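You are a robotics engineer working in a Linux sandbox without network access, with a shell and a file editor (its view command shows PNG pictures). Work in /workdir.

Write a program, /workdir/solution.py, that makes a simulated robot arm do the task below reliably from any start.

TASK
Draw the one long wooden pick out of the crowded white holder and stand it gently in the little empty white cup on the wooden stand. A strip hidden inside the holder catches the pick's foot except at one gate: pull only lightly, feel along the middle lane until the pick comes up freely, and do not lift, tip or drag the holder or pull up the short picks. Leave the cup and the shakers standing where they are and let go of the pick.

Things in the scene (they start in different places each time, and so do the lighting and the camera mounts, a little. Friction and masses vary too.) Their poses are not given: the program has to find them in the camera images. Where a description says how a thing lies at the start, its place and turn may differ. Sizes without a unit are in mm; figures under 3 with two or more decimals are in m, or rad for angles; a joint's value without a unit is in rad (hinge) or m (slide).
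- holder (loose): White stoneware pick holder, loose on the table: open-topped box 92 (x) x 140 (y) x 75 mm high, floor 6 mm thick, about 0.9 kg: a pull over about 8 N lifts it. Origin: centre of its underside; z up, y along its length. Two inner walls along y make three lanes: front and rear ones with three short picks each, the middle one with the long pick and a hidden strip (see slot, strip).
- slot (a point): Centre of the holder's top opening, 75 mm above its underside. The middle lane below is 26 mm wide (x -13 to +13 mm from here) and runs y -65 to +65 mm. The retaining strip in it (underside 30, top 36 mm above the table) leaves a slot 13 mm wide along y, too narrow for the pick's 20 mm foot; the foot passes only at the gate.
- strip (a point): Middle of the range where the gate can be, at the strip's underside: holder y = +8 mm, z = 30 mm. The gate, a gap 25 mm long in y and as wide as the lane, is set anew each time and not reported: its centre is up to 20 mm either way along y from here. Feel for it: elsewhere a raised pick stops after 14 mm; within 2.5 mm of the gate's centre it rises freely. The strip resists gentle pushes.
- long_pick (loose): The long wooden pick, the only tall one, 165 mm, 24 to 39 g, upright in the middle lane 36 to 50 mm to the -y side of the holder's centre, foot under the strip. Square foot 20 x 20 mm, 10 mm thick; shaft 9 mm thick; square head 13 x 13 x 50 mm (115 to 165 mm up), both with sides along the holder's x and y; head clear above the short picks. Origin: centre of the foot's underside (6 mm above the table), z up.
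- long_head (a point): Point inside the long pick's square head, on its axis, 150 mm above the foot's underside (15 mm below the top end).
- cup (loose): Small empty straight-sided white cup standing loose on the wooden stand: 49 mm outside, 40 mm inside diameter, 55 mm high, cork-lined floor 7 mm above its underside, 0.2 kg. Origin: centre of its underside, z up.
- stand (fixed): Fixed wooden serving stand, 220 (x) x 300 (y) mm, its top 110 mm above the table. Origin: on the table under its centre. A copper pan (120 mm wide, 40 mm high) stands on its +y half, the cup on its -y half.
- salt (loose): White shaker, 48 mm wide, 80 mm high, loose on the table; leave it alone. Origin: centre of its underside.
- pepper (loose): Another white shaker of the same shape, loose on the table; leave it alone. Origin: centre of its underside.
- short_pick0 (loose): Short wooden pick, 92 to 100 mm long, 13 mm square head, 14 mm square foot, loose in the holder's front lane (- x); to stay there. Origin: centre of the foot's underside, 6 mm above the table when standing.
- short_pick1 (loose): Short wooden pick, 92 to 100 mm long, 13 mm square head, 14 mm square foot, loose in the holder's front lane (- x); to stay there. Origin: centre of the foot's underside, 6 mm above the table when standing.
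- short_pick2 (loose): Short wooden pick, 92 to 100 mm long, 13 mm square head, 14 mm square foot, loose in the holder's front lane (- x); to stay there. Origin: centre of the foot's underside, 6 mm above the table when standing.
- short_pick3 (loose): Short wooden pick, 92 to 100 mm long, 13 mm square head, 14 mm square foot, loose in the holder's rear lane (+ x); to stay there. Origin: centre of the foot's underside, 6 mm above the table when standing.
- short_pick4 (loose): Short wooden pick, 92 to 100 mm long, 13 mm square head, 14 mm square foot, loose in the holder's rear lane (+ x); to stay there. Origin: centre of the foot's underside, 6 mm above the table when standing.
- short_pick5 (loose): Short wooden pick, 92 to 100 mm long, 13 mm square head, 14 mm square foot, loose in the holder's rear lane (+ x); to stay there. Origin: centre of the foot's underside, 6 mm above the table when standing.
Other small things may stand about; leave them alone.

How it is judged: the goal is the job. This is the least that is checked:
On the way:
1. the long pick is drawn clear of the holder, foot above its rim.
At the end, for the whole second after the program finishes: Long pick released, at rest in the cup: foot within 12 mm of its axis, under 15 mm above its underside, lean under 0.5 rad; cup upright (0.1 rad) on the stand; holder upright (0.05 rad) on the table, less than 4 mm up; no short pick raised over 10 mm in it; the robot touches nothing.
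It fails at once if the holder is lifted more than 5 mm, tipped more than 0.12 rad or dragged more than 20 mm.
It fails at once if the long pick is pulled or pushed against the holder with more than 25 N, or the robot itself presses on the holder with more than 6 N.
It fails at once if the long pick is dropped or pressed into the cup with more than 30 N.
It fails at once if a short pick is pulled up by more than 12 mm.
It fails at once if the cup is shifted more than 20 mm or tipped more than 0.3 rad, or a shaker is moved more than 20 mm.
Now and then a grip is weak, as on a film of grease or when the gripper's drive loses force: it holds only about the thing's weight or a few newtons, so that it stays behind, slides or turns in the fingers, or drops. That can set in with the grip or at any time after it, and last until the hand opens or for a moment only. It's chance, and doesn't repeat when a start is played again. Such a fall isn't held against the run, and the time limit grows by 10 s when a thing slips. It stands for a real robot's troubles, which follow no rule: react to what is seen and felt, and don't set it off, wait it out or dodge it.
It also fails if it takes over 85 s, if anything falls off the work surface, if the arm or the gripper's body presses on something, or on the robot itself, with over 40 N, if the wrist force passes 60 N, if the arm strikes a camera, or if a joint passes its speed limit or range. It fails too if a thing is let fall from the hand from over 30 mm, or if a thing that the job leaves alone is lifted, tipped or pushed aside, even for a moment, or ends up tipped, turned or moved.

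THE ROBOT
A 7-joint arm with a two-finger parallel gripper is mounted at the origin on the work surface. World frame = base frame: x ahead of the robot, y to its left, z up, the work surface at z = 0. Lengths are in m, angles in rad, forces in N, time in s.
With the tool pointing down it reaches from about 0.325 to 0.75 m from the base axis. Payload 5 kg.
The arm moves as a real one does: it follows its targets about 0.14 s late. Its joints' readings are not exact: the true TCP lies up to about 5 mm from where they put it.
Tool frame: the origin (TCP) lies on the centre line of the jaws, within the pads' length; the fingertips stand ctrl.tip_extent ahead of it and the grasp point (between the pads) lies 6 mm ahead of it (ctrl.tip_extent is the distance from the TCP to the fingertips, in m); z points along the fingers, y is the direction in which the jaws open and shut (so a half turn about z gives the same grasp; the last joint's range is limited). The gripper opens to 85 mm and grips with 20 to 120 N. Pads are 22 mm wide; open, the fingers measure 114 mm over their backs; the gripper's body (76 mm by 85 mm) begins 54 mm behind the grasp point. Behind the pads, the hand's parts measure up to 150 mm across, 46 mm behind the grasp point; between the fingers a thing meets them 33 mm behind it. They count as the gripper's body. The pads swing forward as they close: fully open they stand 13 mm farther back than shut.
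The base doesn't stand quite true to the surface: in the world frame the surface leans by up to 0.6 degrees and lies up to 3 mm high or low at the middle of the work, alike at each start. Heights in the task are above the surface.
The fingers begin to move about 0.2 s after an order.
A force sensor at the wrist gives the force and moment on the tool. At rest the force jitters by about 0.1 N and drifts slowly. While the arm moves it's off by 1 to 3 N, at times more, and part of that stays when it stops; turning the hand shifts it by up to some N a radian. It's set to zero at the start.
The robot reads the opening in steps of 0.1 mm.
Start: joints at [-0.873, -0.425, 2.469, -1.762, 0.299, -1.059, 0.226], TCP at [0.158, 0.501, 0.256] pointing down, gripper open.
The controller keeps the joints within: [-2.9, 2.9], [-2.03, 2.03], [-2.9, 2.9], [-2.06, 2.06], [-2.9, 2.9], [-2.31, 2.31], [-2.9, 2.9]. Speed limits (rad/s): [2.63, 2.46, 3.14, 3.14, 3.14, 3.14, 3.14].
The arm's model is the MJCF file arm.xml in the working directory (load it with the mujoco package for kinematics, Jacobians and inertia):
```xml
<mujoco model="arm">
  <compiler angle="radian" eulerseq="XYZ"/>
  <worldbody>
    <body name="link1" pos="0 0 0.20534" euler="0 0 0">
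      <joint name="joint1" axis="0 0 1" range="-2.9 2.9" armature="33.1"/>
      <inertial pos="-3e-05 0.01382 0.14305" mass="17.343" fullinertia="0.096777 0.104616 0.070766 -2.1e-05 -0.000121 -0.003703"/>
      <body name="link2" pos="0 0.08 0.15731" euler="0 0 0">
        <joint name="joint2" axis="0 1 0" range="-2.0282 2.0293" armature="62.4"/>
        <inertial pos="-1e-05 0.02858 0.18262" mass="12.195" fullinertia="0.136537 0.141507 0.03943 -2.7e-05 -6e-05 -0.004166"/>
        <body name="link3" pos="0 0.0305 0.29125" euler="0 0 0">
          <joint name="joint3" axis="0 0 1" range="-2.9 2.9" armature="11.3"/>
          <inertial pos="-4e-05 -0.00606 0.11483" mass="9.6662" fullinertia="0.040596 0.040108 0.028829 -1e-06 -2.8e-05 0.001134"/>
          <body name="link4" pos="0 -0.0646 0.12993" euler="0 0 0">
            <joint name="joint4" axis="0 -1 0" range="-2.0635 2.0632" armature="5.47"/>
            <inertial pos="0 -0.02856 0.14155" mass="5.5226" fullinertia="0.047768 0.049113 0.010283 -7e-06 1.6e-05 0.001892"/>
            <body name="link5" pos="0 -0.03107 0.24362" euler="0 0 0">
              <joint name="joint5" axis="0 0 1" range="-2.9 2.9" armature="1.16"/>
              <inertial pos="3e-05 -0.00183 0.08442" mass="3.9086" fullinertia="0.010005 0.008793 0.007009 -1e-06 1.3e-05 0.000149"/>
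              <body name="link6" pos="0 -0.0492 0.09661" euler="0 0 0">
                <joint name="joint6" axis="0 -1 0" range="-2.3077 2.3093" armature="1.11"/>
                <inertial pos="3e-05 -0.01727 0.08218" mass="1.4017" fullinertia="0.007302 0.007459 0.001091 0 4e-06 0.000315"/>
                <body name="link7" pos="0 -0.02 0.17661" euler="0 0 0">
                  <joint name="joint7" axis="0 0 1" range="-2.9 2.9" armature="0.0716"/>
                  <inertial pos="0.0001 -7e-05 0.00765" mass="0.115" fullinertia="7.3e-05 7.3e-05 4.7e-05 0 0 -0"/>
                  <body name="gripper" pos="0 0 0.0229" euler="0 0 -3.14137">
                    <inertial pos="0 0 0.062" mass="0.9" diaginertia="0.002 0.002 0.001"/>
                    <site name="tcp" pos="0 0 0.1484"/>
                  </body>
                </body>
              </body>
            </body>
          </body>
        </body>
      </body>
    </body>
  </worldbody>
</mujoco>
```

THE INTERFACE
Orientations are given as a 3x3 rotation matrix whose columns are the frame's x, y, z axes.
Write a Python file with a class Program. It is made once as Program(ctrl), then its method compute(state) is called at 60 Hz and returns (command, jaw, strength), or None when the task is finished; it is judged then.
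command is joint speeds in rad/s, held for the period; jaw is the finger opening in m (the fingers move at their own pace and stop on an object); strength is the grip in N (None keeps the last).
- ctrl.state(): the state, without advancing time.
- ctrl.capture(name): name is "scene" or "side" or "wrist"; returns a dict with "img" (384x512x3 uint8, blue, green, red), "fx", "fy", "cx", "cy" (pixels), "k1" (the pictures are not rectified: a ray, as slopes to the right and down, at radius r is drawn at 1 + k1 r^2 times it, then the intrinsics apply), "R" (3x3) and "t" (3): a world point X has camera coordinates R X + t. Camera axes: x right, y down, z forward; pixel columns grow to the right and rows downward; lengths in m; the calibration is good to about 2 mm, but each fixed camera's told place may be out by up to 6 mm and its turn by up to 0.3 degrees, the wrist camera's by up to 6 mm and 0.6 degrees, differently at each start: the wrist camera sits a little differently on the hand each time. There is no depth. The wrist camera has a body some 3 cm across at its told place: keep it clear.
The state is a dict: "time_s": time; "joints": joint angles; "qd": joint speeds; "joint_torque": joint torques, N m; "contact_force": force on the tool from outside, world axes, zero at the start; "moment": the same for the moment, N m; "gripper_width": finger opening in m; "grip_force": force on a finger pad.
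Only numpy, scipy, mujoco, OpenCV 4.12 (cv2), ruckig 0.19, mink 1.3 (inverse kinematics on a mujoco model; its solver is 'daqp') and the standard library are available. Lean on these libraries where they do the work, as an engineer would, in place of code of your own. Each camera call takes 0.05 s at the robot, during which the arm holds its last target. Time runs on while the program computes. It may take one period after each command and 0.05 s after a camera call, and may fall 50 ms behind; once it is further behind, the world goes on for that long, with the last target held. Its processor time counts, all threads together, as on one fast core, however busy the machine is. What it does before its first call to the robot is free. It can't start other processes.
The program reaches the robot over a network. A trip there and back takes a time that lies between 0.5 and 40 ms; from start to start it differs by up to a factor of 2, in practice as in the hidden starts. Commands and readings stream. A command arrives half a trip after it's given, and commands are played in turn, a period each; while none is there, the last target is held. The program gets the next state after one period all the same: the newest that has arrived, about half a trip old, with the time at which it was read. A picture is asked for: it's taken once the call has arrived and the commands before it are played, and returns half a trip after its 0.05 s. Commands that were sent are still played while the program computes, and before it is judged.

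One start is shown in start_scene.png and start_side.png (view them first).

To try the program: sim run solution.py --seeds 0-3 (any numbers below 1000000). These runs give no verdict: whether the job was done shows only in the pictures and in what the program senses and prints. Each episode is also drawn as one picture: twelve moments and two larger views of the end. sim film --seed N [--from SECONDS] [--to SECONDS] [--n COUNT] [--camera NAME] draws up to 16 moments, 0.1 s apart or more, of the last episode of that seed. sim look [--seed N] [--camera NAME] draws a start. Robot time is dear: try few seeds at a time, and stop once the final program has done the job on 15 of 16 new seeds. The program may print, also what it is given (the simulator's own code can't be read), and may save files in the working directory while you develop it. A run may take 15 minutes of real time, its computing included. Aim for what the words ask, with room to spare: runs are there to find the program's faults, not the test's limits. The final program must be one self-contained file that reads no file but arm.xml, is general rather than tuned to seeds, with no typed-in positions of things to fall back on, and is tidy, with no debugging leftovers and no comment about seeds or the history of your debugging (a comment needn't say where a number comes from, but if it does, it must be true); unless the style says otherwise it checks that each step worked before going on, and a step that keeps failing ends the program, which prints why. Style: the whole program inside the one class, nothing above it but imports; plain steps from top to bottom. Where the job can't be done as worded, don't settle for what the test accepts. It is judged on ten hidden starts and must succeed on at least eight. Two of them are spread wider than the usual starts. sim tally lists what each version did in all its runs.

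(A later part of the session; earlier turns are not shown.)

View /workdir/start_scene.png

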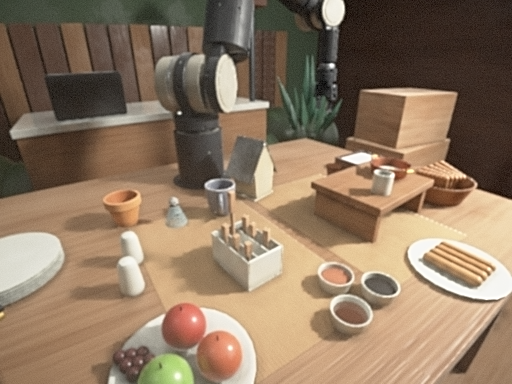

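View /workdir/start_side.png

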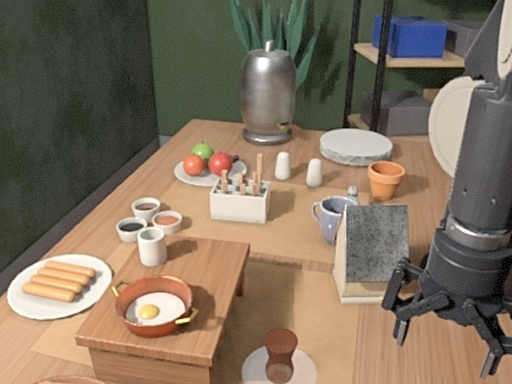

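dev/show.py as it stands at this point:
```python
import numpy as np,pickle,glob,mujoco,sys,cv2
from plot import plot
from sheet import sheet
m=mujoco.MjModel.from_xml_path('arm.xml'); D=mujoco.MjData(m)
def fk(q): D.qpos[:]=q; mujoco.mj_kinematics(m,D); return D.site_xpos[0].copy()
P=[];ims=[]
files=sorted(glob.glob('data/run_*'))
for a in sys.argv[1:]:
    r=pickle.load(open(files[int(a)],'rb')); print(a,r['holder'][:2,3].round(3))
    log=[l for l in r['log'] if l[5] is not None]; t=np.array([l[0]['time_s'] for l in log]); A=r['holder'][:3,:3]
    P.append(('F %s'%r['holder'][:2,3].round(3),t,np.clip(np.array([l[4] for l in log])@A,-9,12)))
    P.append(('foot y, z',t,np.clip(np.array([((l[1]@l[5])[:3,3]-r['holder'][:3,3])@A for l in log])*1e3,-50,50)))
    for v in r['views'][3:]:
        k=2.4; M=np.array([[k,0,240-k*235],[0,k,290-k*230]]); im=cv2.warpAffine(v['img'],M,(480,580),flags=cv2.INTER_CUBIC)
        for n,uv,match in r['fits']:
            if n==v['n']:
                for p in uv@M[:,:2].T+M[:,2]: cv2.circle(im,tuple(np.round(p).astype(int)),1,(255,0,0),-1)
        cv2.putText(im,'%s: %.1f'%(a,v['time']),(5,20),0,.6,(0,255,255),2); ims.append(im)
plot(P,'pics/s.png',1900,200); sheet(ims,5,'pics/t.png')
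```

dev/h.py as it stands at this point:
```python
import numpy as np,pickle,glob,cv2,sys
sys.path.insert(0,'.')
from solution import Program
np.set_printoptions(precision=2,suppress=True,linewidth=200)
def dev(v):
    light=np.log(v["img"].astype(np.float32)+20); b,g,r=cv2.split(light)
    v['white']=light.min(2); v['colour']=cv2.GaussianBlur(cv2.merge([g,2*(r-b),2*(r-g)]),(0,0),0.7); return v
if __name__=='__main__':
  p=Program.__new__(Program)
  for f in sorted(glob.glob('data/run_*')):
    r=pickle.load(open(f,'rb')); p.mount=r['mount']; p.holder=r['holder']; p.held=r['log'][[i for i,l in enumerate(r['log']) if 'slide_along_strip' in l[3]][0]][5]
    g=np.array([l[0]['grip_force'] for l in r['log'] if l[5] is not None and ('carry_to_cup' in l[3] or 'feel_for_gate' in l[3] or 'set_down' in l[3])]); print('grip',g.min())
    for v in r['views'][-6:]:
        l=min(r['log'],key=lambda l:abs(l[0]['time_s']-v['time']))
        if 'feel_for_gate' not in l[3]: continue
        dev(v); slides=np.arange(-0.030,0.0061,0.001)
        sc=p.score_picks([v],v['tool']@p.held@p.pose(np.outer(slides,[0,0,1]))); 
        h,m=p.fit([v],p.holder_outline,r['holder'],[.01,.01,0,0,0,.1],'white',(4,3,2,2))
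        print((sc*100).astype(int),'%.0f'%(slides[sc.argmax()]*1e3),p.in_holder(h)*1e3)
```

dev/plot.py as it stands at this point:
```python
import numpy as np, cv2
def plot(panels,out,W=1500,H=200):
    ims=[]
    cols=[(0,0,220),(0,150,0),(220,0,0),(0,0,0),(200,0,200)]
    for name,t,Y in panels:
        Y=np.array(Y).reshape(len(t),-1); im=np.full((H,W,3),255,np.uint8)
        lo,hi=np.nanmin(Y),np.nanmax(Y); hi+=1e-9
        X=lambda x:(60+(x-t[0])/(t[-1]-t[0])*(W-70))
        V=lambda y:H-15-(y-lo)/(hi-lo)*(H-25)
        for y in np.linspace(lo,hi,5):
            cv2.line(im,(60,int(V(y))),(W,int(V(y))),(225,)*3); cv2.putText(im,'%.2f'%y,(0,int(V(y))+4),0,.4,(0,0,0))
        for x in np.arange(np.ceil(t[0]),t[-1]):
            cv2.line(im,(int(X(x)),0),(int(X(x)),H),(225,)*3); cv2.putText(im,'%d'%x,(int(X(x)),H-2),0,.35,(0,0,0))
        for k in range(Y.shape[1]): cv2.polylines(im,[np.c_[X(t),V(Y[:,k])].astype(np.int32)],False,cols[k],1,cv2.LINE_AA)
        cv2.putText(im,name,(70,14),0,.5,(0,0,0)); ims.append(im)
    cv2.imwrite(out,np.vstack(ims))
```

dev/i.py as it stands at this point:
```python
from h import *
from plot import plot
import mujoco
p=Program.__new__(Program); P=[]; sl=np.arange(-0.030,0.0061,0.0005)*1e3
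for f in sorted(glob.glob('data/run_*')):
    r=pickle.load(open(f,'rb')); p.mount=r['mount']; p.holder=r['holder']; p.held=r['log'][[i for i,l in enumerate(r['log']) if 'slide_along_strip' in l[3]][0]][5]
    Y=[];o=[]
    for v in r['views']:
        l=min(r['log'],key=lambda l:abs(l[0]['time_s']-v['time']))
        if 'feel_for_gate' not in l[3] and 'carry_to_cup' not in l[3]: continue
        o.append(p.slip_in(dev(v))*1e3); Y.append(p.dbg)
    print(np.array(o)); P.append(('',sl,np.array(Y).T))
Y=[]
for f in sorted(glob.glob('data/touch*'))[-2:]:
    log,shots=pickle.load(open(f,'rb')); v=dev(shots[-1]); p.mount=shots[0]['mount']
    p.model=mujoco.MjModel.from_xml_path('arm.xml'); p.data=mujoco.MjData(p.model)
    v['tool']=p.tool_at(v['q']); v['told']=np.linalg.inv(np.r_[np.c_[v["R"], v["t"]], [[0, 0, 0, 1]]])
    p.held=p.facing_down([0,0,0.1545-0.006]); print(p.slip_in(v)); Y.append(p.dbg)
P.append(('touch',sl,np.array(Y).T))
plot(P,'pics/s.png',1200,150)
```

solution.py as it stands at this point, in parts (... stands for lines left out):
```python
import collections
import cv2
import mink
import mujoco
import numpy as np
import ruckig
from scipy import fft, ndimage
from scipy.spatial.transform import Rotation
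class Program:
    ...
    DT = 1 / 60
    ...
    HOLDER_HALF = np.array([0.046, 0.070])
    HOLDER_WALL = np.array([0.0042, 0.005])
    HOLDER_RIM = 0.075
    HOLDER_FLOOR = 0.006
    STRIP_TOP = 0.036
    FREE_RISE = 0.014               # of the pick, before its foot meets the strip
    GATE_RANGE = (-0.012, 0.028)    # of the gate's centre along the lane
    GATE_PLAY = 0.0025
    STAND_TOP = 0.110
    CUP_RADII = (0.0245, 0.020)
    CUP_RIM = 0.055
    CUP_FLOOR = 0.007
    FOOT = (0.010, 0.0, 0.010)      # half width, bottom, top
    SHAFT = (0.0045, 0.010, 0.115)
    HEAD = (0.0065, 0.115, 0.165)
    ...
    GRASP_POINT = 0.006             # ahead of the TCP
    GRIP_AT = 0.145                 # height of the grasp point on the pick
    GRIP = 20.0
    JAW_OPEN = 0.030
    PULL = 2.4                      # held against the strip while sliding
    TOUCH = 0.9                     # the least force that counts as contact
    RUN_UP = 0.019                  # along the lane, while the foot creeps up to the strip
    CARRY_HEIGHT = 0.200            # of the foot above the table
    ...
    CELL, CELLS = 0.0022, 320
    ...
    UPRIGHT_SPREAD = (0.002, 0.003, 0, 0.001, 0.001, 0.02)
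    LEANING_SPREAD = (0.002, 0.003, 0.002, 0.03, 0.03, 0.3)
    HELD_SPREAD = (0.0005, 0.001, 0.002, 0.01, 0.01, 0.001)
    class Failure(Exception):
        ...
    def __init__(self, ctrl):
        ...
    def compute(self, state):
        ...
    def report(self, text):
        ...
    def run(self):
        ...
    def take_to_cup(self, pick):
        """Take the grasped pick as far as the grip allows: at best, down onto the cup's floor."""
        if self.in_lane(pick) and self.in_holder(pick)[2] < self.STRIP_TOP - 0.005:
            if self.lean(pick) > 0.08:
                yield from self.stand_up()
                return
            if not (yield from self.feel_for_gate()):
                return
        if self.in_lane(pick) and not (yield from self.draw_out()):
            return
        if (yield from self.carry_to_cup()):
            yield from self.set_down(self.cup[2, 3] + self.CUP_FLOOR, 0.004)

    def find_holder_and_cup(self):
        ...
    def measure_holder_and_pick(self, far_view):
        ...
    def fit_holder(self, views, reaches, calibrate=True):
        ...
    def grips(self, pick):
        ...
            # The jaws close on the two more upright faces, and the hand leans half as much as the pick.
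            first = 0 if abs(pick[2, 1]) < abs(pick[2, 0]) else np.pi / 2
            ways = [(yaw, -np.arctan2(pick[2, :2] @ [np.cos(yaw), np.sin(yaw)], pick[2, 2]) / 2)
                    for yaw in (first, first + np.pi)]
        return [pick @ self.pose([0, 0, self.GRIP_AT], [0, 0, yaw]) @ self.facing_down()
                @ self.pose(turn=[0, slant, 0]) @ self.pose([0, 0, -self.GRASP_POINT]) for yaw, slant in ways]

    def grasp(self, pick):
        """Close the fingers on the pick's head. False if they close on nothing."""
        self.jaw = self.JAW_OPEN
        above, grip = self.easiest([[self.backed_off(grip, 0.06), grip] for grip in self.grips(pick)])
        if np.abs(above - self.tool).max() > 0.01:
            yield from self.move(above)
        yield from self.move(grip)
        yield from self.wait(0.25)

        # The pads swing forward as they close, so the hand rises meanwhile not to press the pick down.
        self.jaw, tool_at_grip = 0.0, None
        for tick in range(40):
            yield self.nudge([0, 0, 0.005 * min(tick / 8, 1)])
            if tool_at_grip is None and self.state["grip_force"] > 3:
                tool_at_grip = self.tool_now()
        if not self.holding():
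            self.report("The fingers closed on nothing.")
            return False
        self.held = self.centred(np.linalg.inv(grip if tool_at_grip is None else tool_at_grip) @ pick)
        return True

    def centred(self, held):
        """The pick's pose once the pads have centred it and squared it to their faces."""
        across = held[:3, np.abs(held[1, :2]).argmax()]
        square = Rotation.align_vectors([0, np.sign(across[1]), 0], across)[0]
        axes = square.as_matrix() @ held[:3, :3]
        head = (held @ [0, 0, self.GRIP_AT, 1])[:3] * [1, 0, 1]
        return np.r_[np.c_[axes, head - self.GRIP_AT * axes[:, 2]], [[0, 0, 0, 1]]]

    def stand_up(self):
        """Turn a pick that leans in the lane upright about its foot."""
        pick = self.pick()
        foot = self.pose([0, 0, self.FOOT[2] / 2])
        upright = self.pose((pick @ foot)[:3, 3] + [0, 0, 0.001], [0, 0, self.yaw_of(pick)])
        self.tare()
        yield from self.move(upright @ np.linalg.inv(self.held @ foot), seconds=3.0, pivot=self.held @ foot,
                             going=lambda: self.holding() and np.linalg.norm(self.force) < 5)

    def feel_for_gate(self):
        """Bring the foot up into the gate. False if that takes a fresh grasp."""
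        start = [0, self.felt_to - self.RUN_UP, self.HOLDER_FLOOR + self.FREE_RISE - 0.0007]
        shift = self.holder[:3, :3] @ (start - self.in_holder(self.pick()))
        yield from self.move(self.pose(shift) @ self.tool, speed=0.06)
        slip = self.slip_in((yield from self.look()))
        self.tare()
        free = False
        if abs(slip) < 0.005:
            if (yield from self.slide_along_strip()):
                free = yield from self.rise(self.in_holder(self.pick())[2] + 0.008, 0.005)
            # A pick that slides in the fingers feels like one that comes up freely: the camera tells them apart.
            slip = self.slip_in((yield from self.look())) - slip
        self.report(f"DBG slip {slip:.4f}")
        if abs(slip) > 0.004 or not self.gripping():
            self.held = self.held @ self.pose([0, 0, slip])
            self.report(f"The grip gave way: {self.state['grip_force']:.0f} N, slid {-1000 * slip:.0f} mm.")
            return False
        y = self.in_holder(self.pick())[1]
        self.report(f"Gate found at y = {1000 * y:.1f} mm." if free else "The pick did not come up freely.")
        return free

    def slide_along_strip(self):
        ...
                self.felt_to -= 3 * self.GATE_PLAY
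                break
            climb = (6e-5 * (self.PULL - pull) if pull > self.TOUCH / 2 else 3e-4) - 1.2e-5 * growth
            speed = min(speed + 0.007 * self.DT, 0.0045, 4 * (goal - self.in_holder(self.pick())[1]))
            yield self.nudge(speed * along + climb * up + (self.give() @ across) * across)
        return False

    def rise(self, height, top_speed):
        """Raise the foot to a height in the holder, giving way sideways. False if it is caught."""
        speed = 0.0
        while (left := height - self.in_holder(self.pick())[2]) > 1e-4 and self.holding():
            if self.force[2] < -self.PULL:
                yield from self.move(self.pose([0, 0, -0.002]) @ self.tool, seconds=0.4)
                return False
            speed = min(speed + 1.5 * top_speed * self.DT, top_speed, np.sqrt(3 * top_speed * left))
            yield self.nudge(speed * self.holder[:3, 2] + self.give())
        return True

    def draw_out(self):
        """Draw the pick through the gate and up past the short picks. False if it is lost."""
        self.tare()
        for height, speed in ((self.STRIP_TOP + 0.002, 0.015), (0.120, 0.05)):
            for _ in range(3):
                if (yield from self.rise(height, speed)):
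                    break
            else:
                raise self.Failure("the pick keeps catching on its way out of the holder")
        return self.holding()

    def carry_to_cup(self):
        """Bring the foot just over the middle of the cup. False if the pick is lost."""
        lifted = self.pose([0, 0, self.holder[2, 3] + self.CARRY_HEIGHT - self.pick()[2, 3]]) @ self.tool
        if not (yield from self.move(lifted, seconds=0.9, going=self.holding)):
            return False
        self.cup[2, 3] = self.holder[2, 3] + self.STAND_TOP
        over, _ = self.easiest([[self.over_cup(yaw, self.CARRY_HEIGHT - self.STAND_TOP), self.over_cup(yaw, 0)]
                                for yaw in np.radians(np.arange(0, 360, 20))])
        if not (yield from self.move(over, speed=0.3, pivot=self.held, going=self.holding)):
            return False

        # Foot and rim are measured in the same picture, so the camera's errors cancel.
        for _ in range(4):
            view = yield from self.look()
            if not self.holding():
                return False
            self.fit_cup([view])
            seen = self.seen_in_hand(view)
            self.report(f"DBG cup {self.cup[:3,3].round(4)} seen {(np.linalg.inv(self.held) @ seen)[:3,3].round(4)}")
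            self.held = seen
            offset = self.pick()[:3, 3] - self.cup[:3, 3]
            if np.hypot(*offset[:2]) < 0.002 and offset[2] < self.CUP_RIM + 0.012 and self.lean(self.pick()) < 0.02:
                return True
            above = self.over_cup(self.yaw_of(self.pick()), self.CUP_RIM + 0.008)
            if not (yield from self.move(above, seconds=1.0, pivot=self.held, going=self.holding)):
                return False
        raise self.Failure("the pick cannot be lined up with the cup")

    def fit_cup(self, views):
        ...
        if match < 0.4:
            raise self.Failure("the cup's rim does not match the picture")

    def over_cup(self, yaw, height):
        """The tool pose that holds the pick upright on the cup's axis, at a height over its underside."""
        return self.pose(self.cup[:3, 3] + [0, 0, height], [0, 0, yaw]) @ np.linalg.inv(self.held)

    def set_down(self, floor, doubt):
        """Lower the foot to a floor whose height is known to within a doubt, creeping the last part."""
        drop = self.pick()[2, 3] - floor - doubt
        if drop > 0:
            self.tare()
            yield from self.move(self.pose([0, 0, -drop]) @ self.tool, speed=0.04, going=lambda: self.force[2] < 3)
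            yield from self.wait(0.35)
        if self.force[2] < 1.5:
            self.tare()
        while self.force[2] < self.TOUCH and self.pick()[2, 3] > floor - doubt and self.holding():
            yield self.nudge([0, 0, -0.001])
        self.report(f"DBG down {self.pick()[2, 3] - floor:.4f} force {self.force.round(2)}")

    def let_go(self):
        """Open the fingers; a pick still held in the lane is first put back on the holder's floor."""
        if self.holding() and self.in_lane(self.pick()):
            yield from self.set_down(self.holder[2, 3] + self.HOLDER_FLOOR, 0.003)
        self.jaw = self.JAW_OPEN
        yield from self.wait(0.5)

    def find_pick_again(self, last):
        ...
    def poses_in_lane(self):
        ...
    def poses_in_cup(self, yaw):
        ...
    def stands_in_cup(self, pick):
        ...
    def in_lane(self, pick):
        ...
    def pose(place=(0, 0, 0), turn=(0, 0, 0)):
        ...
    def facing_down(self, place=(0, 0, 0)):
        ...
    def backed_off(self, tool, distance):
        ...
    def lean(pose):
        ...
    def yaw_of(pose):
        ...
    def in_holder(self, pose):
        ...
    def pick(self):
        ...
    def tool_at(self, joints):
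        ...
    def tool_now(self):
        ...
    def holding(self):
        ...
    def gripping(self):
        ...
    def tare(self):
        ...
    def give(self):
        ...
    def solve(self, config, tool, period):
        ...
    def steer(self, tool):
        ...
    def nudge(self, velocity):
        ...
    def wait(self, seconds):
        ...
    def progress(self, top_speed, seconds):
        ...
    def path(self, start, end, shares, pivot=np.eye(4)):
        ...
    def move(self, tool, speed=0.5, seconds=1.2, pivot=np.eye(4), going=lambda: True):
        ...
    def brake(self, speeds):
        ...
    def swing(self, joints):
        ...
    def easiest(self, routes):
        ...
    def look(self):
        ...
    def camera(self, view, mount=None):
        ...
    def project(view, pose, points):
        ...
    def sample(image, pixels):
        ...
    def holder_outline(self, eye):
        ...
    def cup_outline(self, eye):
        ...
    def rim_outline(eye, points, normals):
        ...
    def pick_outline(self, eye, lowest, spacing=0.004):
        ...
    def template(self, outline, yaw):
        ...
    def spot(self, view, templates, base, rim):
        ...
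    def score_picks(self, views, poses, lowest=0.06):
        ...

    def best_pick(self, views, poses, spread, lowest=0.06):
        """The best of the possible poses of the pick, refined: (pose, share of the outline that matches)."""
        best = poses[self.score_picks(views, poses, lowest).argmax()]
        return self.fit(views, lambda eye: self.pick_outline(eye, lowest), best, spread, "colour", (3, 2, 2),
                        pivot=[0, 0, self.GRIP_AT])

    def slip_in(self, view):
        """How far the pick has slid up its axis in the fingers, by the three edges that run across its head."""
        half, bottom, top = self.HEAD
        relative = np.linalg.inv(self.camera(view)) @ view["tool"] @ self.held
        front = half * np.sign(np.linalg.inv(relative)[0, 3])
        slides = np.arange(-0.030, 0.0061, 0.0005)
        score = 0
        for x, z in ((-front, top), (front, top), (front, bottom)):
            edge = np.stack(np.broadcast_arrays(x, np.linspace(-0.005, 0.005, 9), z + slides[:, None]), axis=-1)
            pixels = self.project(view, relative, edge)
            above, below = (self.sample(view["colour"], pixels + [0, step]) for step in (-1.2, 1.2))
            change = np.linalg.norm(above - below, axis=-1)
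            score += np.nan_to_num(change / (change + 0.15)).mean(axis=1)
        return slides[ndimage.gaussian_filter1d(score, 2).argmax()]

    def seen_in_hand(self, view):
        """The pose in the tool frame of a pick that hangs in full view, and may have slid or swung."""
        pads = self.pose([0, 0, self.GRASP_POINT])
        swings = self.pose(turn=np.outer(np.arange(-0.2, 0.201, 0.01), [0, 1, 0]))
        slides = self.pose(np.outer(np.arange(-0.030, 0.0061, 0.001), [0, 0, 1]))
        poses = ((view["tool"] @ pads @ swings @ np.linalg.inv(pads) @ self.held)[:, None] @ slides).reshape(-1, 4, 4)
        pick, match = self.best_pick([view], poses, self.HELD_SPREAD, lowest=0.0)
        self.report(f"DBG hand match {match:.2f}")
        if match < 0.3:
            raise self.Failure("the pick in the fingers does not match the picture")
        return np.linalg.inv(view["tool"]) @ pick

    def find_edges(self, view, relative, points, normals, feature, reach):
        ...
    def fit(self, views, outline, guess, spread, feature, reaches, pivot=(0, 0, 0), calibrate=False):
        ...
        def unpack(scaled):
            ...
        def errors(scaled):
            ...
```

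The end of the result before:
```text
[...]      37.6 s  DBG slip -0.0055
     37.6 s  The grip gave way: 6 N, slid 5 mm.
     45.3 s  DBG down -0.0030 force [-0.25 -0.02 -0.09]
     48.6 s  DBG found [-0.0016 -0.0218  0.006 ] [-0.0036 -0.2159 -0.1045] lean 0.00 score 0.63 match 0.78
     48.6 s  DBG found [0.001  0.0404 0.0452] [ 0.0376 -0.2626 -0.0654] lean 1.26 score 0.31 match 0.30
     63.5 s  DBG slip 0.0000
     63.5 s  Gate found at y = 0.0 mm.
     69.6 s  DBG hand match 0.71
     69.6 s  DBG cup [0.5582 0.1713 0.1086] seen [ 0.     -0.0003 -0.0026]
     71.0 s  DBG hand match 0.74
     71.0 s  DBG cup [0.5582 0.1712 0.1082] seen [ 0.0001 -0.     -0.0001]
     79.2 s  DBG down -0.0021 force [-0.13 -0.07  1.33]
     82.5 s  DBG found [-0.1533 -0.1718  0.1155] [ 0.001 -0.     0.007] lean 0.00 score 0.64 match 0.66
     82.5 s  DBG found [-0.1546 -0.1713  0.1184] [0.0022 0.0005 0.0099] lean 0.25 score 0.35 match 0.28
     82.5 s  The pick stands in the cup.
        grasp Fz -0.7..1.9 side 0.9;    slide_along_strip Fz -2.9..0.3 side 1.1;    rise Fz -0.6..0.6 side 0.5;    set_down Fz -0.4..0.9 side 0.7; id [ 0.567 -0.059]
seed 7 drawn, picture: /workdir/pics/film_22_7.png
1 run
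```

```bash
cd /workdir; python dev/show.py -2 -1
```

View /workdir/pics/t.png

View /workdir/pics/s.png

```text
-2 [ 0.518 -0.255]
-1 [ 0.567 -0.059]
```

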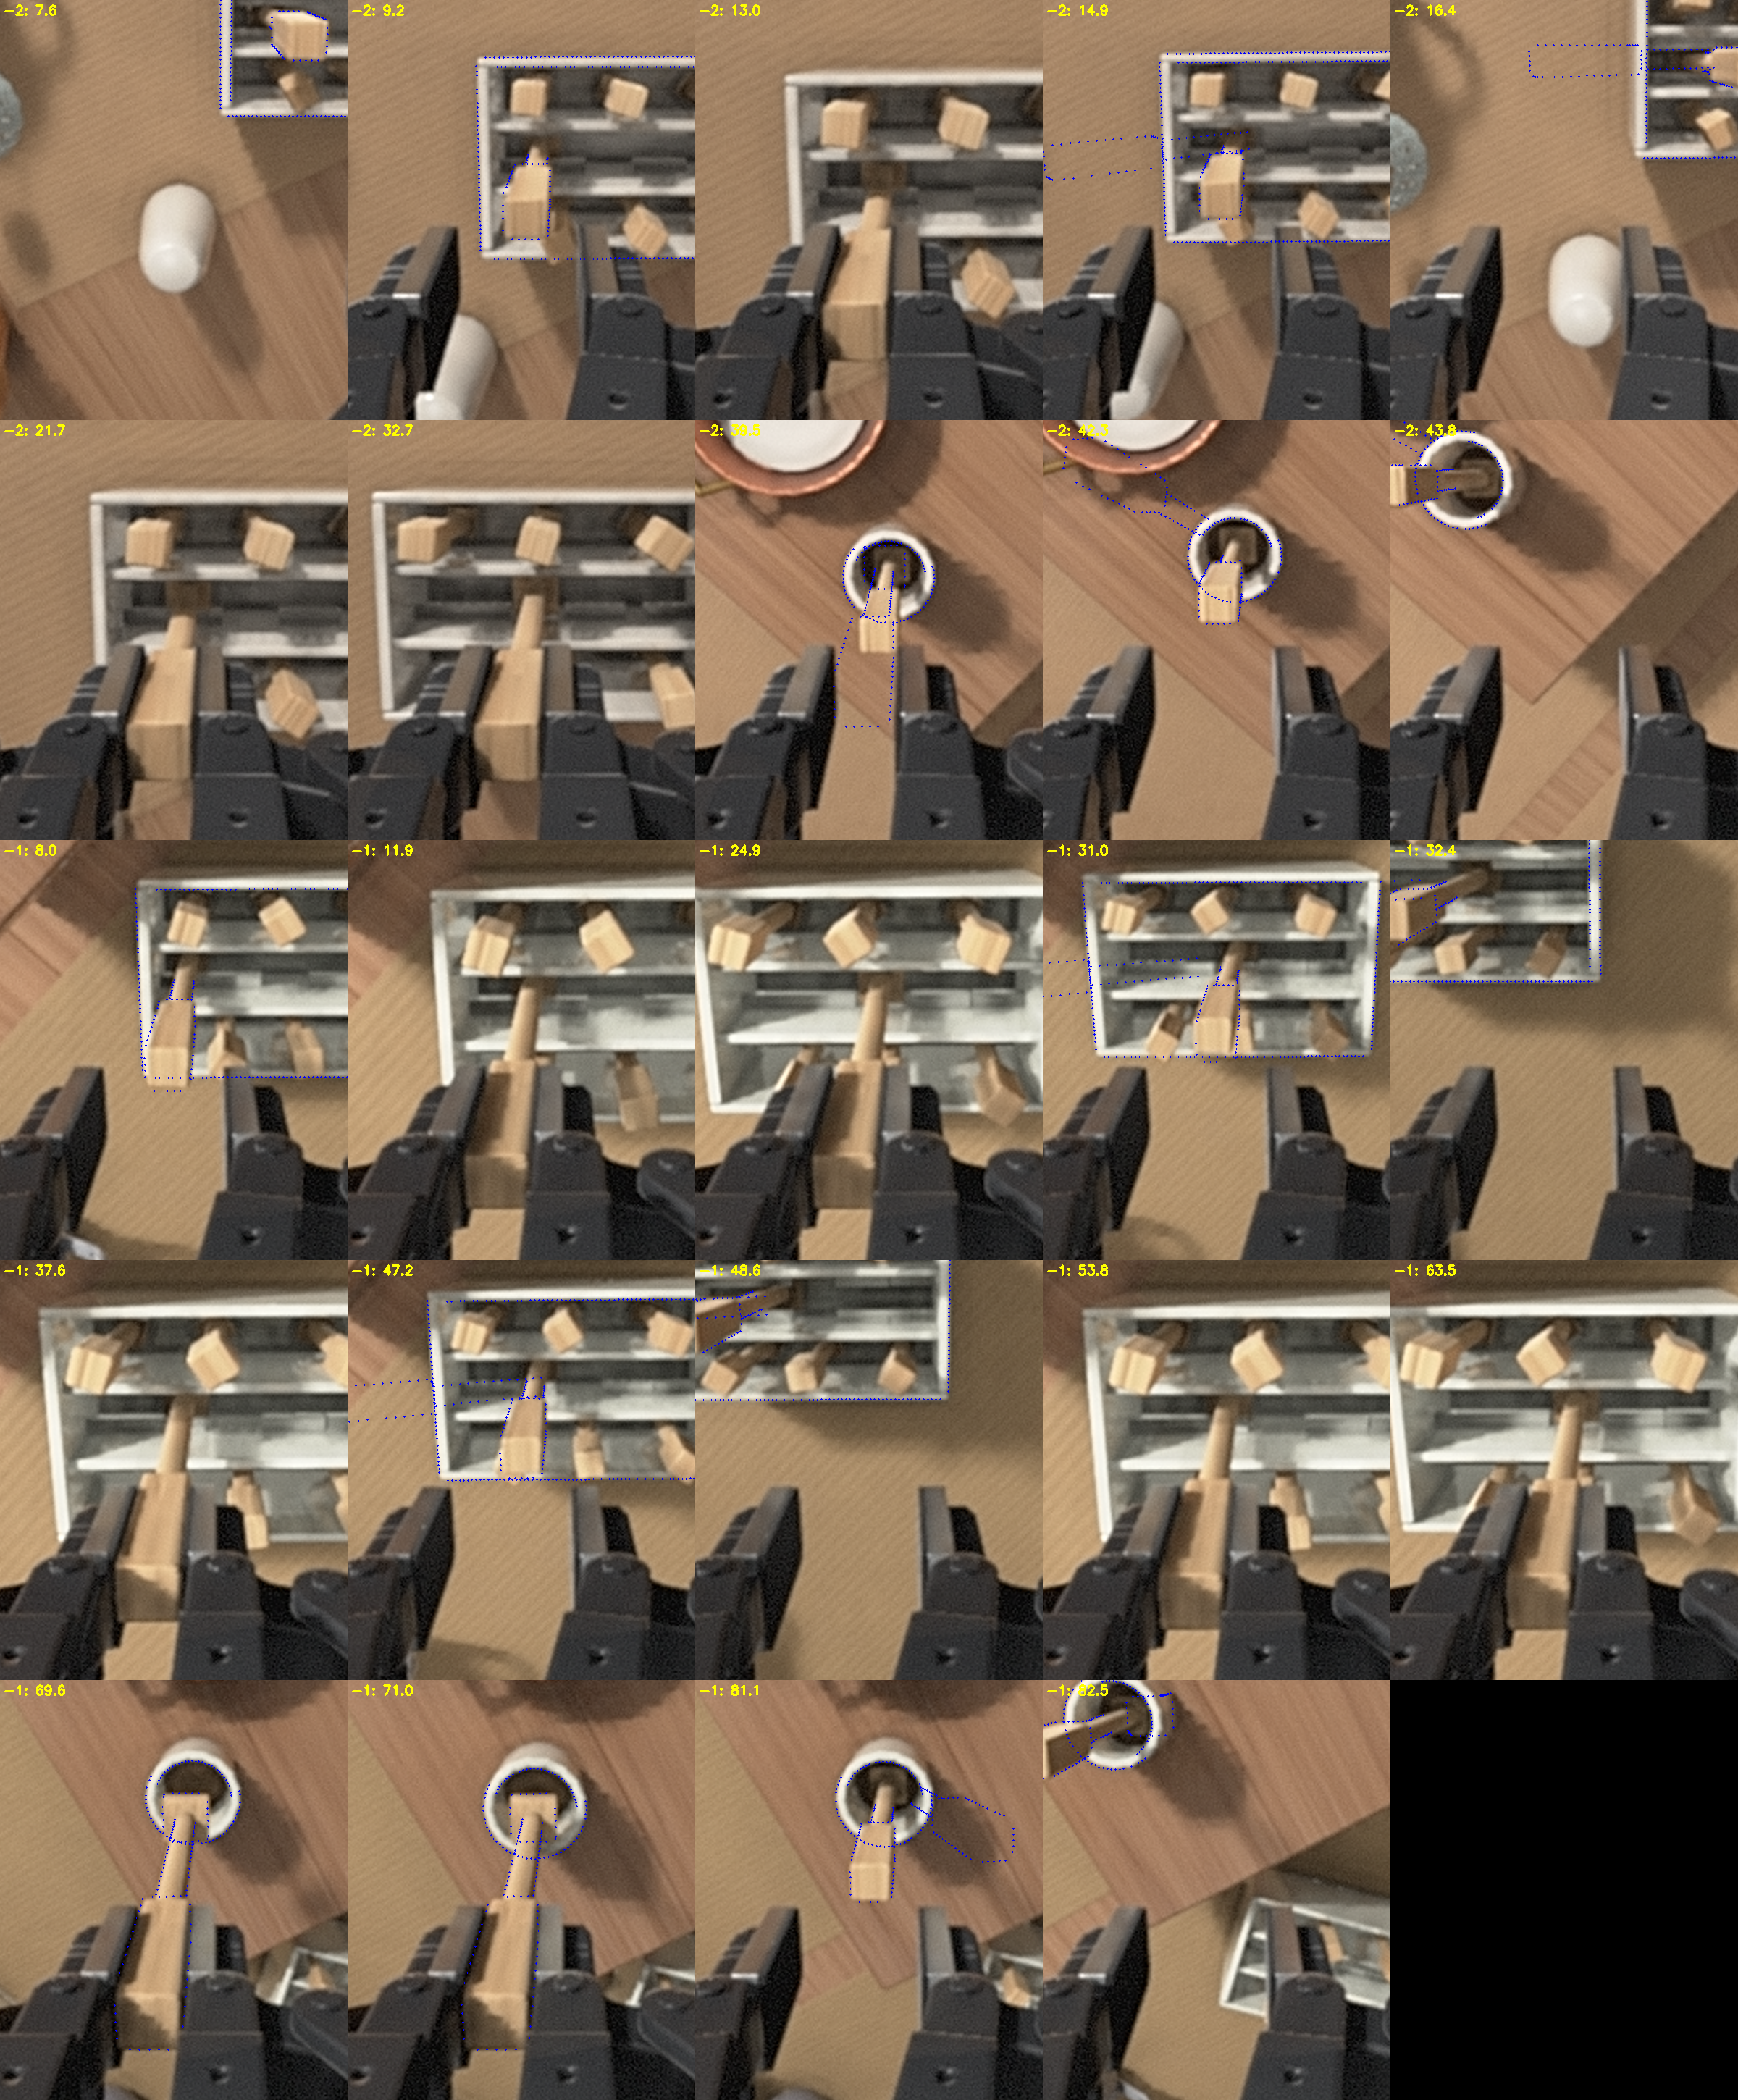

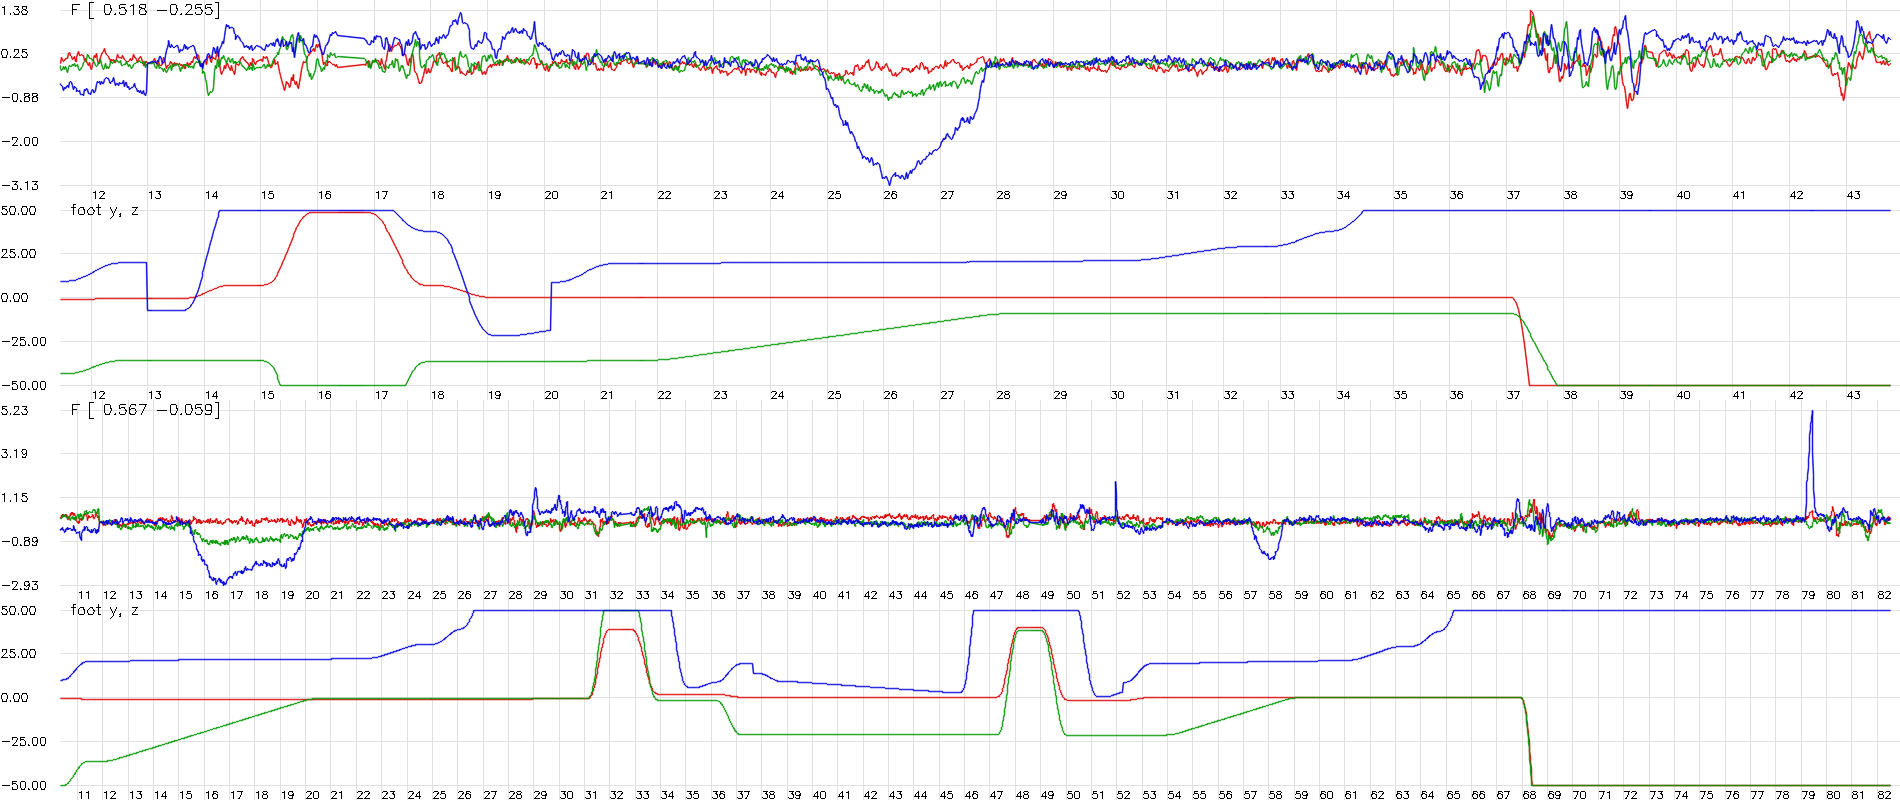

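```bash
cd /workdir; cat > dev/i.py <<'E'
from h import *
from plot import plot
from scipy import ndimage
p=Program.__new__(Program); P=[]; slides=np.arange(-0.030,0.0061,0.0005)
def parts(self,view):
        half, bottom, top = self.HEAD
        relative = np.linalg.inv(self.camera(view)) @ view["tool"] @ self.held
        front = half * np.sign(np.linalg.inv(relative)[0, 3]); out=[]
        for x, z in ((-front, top), (front, top), (front, bottom)):
            edge = np.stack(np.broadcast_arrays(x, np.linspace(-0.005, 0.005, 9), z + slides[:, None]), axis=-1)
            pixels = self.project(view, relative, edge)
            above, below = (self.sample(view["colour"], pixels + [0, step]) for step in (-1.2, 1.2))
            change = np.linalg.norm(above - below, axis=-1)
            out.append(np.nan_to_num(change / (change + 0.15)).mean(axis=1))
        out.append(self.score_picks([view], view["tool"] @ self.held @ self.pose(np.outer(slides, [0, 0, 1]))))
        return np.array(out)
for f in sorted(glob.glob('data/run_*')):
    r=pickle.load(open(f,'rb')); p.mount=r['mount']; p.holder=r['holder']
    for v in r['views']:
        k=np.argmin([abs(l[0]['time_s']-v['time']) for l in r['log']]); l=r['log'][k-3]
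        if 'feel_for_gate' not in l[3]: continue
        p.held=l[5]; S=parts(p,dev(v)); o=[]
        for w in (0,2,4):
            s=ndimage.gaussian_filter1d(S[:3].sum(0)+w*S[3],2); b=slides[s.argmax()]
            o+=[b*1e3,s.max()-s[abs(slides-b)>.005].max()]
        print(f[-10:-4],'%.1f'%v['time'],np.array(o),'%.1f'%l[0]['grip_force'])
r=pickle.load(open(sorted(glob.glob('data/run_*'))[-1],'rb'))
print(np.array([[l[0]['time_s'],l[0]['grip_force']] for l in r['log'] if 35.6<l[0]['time_s']<37])[::3].T)
E
python dev/i.py
```

```text
415218 12.9 [ 1.5   0.21  1.    0.32 -0.5   0.46] 25.4
415218 22.8 [-1.    0.38 -1.    0.51 -1.    0.64] 25.3
421011 13.0 [-1.    0.53 -1.    0.67 -1.    0.81] 25.3
421011 27.5 [-1.    0.49 -1.    0.7  -1.    0.91] 25.3
522496 11.3 [-1.    0.69 -0.5   0.82 -0.5   0.87] 25.1
522496 21.6 [-0.5   0.62 -0.5   0.8  -0.5   0.92] 25.1
522838 11.5 [-2.    0.58 -2.    0.74 -2.    0.86] 25.2
522838 22.8 [-2.    0.57 -2.    0.71 -2.    0.8 ] 25.1
525221 11.8 [-1.5   0.29 -1.5   0.25 -1.5   0.21] 24.8
525221 25.6 [-2.    0.29 -2.    0.28 -1.5   0.26] 24.8
532933 13.0 [0.   0.48 0.   0.7  0.   0.92] 25.3
532933 31.9 [0.   0.26 0.   0.42 0.   0.57] 25.3
593105 12.9 [0.   0.32 0.   0.37 0.   0.42] 25.7
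593105 27.3 [0.   0.43 0.   0.55 0.   0.67] 25.7
595011 12.9 [-0.5   0.67 -0.5   1.01 -0.5   1.16] 24.8
595011 29.2 [-0.5   0.4  -0.5   0.64 -0.5   0.87] 24.8
016716 12.9 [0.   0.46 0.   0.7  0.   0.93] 25.3
016716 24.6 [-13.     0.54 -13.5    0.51 -13.5    0.54] 24.4
016716 36.3 [0.   0.44 0.   0.67 0.   0.91] 26.0
016716 52.8 [0.5  0.39 0.5  0.58 0.5  0.77] 25.9
069681 11.3 [-0.5   0.71 -0.5   0.78 -0.5   0.81] 25.6
069681 21.9 [-0.5   0.56 -0.5   0.77 -0.5   0.84] 25.5
179364 13.0 [-27.5    0.04   1.5    0.07   1.5    0.17] 25.3
179364 21.7 [1.5  0.08 1.5  0.22 1.5  0.35] 25.5
179364 32.7 [ 0.    0.31  0.    0.46 -0.5   0.6 ] 25.5
325278 11.9 [-2.5   0.56 -2.5   0.74 -2.5   0.86] 25.2
325278 24.9 [-2.5   0.59 -2.5   0.72 -2.5   0.85] 25.1
325278 37.6 [-5.5   0.76 -5.5   0.91 -5.5   1.06] 6.1
325278 53.8 [-2.5   0.64 -2.5   0.78 -2.5   0.91] 25.2
325278 63.5 [-2.5   0.51 -2.5   0.74 -2.5   0.9 ] 25.2
[[35.62 35.67 35.72 35.77 35.82 35.87 35.92 35.97 36.02 36.07 36.12 36.17 36.22 36.27 36.32 36.37 36.42 36.47 36.52 36.57 36.62 36.67 36.72 36.77 36.82 36.87 36.92 36.97]
 [ 0.    0.    0.    0.   27.14 27.14 27.14 27.07 19.33  7.26  6.31  6.17  6.14  6.14  6.13  6.13  6.13  6.14  6.14  6.14  6.14  6.14  6.14  6.14  6.14  6.14  6.14  6.14]]
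```

```bash
cd /workdir; python - <<'E'
s=open('solution.py').read()
def between(a,b,new):
    global s
    i=s.index(a); j=s.index(b,i); s=s[:i]+new+s[j:]
def rep(a,b):
    global s
    assert s.count(a)==1,(a,s.count(a)); s=s.replace(a,b)
between("    def slip_in","    def seen_in_hand",'''    def slip_in(self, view):
        """How far the pick, held in the lane, has slid up its axis in the fingers; down is negative."""
        pick = view["tool"] @ self.held
        slides = np.arange(max(-0.030, self.HOLDER_FLOOR - self.in_holder(pick)[2] - 0.004), 0.0061, 0.0005)
        score = 4 * self.score_picks([view], pick @ self.pose(np.outer(slides, [0, 0, 1])))

        # The three edges that run across the head tell the most.
        half, bottom, top = self.HEAD
        relative = np.linalg.inv(self.camera(view)) @ pick
        front = half * np.sign(np.linalg.inv(relative)[0, 3])
        for x, z in ((-front, top), (front, top), (front, bottom)):
            edge = np.stack(np.broadcast_arrays(x, np.linspace(-0.005, 0.005, 9), z + slides[:, None]), axis=-1)
            pixels = self.project(view, relative, edge)
            above, below = (self.sample(view["colour"], pixels + [0, step]) for step in (-1.2, 1.2))
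            change = np.linalg.norm(above - below, axis=-1)
            score += np.nan_to_num(change / (change + 0.15)).mean(axis=1)
        return slides[ndimage.gaussian_filter1d(score, 2).argmax()]

''')
between("    def grasp(self","    def stand_up",'''    def grasp(self, pick):
        """Close the fingers on the pick's head. False if they close on nothing."""
        above, grip = self.easiest([[self.backed_off(grip, 0.06), grip] for grip in self.grips(pick)])
        if np.abs(above - self.tool).max() > 0.01:
            yield from self.move(above)
        for _ in range(4):
            self.jaw = self.JAW_OPEN
            yield from self.move(grip)
            yield from self.wait(0.25)

            # The pads swing forward as they close, so the hand rises meanwhile not to press the pick down.
            self.jaw, tool_at_grip = 0.0, None
            for tick in range(40):
                yield self.nudge([0, 0, 0.005 * min(tick / 8, 1)])
                if tool_at_grip is None and self.state["grip_force"] > 3:
                    tool_at_grip = self.tool_now()
            if not self.holding():
                self.report("The fingers closed on nothing.")
                return False
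            if self.gripping():
                self.held = self.centred(np.linalg.inv(tool_at_grip) @ pick)
                return True
            self.report(f"The grip is weak ({self.state['grip_force']:.0f} N): gripping again.")
        raise self.Failure("the gripper does not grip firmly")

    def centred(self, held):
        """The pick's pose in the tool frame once the pads have centred it and squared its y to theirs."""
        if abs(held[1, 0]) > abs(held[1, 1]):
            held = held @ self.pose(turn=[0, 0, np.pi / 2])
        square = Rotation.align_vectors([0, np.sign(held[1, 1]), 0], held[:3, 1])[0]
        head = held @ self.pose([0, 0, self.GRIP_AT])
        head[:3, :3], head[1, 3] = square.as_matrix() @ head[:3, :3], 0
        return head @ self.pose([0, 0, -self.GRIP_AT])

''')
rep('''            self.held = self.held @ self.pose([0, 0, slip])
''','')
rep('''        if self.holding() and self.in_lane(self.pick()):
''','''        if self.holding() and self.in_lane(self.pick()):
            self.held = self.held @ self.pose([0, 0, self.slip_in((yield from self.look()))])
''')
between("    def rise(","    def carry_to_cup",'''    def rise(self, height, top_speed):
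        """Raise the foot to a height in the holder, giving way sideways. False if it is caught or the grip fails."""
        speed = 0.0
        while (left := height - self.in_holder(self.pick())[2]) > 1e-4:
            # Once the foot is out of the lane, a weak grip is no reason to stop short of the cup.
            if not (self.gripping() if self.in_lane(self.pick()) else self.holding()):
                return False
            if self.force[2] < -self.PULL:
                yield from self.move(self.pose([0, 0, -0.002]) @ self.tool, seconds=0.4)
                return False
            speed = min(speed + 1.5 * top_speed * self.DT, top_speed, np.sqrt(3 * top_speed * left))
            yield self.nudge(speed * self.holder[:3, 2] + self.give())
        return True

    def draw_out(self):
        """Draw the pick through the gate and up past the short picks. False if the grip fails."""
        self.tare()
        for _ in range(3):
            if (yield from self.rise(self.STRIP_TOP + 0.002, 0.015)) and (yield from self.rise(0.120, 0.05)):
                return True
            if not self.gripping():
                self.report("The grip gave way while the pick was drawn out.")
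                return False
        raise self.Failure("the pick keeps catching on its way out of the holder")

''')
rep('''        if (yield from self.carry_to_cup()):
            yield from self.set_down(self.cup[2, 3] + self.CUP_FLOOR, 0.004)
''','''        for _ in range(3):
            if not (yield from self.carry_to_cup()):
                self.report("The pick slipped out of the fingers.")
                return
            if (yield from self.set_down(self.cup[2, 3] + self.CUP_FLOOR, 0.004)):
                return
        raise self.Failure("the pick does not go down into the cup")
''')
between("    def set_down","    def let_go",'''    def set_down(self, floor, doubt):
        """Lower the foot to a floor whose height is known to within a doubt. False if it is stopped higher up."""
        drop = self.pick()[2, 3] - floor - doubt
        if drop > 0:
            self.tare()
            yield from self.move(self.pose([0, 0, -drop]) @ self.tool, speed=0.04, going=lambda: self.force[2] < 3)
            yield from self.wait(0.35)
            if self.force[2] > 1.5:
                return self.pick()[2, 3] < floor + 2 * doubt
        self.tare()
        while self.force[2] < self.TOUCH and self.pick()[2, 3] > floor - doubt and self.holding():
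            yield self.nudge([0, 0, -0.0012])
        self.report(f"DBG down {self.pick()[2, 3] - floor:.4f} force {self.force.round(2)}")
        return True

''')
open('solution.py','w').write(s)
E
cat > dev/k.py <<'E'
import numpy as np,sys
sys.path.insert(0,'.')
from solution import Program
class C:
    def state(s): return dict(joints=np.array([-0.25,0.33,0,-1.14,0,-1.5,0]),time_s=0)
p=Program(C()); rng=np.random.default_rng(0); bad=0
def go(g):
    global vmax,err
    for v in g:
        vmax=max(vmax,np.abs(v).max()); err=max(err,np.linalg.norm(p.tool_at(p.target.q)[:3,3]-p.tool[:3,3]))
for n in range(70):
    p.target.update(np.array([-0.25,0.33,0,-1.14,0,-1.5,0])); p.tool=p.tool_at(p.target.q); vmax=err=0
    r,a,y=rng.uniform(.39,.68),rng.uniform(-.65,.0),rng.uniform(-np.pi,np.pi); rc,ac=rng.uniform(.45,.76),rng.uniform(-.05,.6)
    p.holder=p.pose([r*np.cos(a),r*np.sin(a),0],[0,0,y]); p.cup=p.pose([rc*np.cos(ac),rc*np.sin(ac),.11]); pick=p.holder@p.pose([0,-.045,.006]); st=''
    try:
        if p.holder[:2,0]@p.holder[:2,3]<0: p.holder=p.holder@p.pose(turn=[0,0,np.pi])
        st='cross'; go(p.move(p.easiest([[p.holder@p.pose(turn=[0,0,w])@p.facing_down([-.03,0,.28])] for w in(-np.pi/2,np.pi/2)])[0]))
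        st='end'; go(p.move(p.holder@p.facing_down([-.05,.085*np.sign(p.in_holder(pick)[1]),.25])))
        e0=err;err=0
        st='grip'; ab,g=p.easiest([[p.backed_off(g,.06),g] for g in p.grips(pick)]); go(p.move(ab)); go(p.move(g)); p.held=np.linalg.inv(g)@pick; qg=p.target.q
        st='lane'; go(p.move(p.pose(pick[:3,1]*.075)@p.tool,.05)); go(p.move(p.pose([0,0,.114])@p.tool,.05)); e1=err; go(p.move(p.pose([0,0,.08])@p.tool,seconds=.9))
        st='cup'; o,l=p.easiest([[p.over_cup(w,.09),p.over_cup(w,0)] for w in np.radians(np.arange(0,360,20))]); go(p.move(o,.3,pivot=p.held)); qo=p.target.q; err=0;go(p.move(l,.04))
        st='back'; last=p.pick(); go(p.move(p.backed_off(p.tool,.085),seconds=1)); f=p.easiest([[p.backed_off(g,.085)] for g in p.grips(last)])[0]
        st='side'; go(p.move(p.easiest([[f@p.pose([-.04,w,0])] for w in(-.06,.06)])[0],seconds=1))
        if vmax>1.95 or e0>.003 or e1>.0005 or err>.001: print('warn r %.2f yaw %.2f rc %.2f'%(r,y-a,rc),'v %.2f e %.4f %.4f %.4f'%(vmax,e0,e1,err),qg.round(2),qo.round(2))
    except p.Failure as e: print('FAIL',st,'r %.2f yaw %.2f rc %.2f'%(r,y-a,rc),e)
E
python dev/k.py
```

```text
warn r 0.65 yaw 1.70 rc 0.62 v 2.00 e 0.0034 0.0003 0.0000 [-0.17  1.04  0.   -0.73 -0.   -1.37  1.53] [ 0.65  0.72  0.   -0.8  -0.   -1.63  1.34]
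warn r 0.63 yaw 2.89 rc 0.46 v 2.00 e 0.0001 0.0000 0.0000 [-0.49  0.87 -0.   -1.09  0.   -1.18  0.4 ] [ 0.54  0.3   0.   -1.47 -0.   -1.37  0.19]
warn r 0.44 yaw 0.35 rc 0.54 v 2.00 e 0.0001 0.0000 0.0000 [-0.06  0.5  -0.   -1.8   0.   -0.84 -0.32] [ 0.33  0.5   0.   -1.17 -0.   -1.47 -0.02]
warn r 0.66 yaw -3.03 rc 0.72 v 2.00 e 0.0001 0.0000 0.0000 [ 0.14  0.74  0.   -1.38 -0.01 -0.8   0.05] [ 0.66  0.79  0.   -0.69  0.01 -1.44 -0.04]
warn r 0.54 yaw -2.68 rc 0.71 v 2.00 e 0.0001 0.0000 0.0000 [ 0.09  0.51  0.   -1.8   0.11 -0.65 -0.4 ] [ 0.08  0.79  0.   -0.7  -0.02 -1.46  0.08]
warn r 0.56 yaw -2.66 rc 0.60 v 2.00 e 0.0001 0.0000 0.0000 [ 0.15  0.66 -0.   -1.5   0.   -0.98 -0.31] [ 0.52  0.67  0.   -0.88 -0.   -1.59 -0.52]
warn r 0.66 yaw -2.11 rc 0.47 v 1.99 e 0.0000 0.0000 0.0000 [-0.44  0.82 -0.   -1.19  0.   -1.13 -0.9 ] [ 0.63  0.32  0.   -1.43 -0.   -1.38 -1.46]
warn r 0.65 yaw 0.49 rc 0.52 v 1.98 e 0.0001 0.0000 0.0000 [-0.11  0.95 -0.   -0.93  0.   -1.26 -0.47] [ 0.42  0.44 -0.   -1.26  0.   -1.44 -0.28]
```

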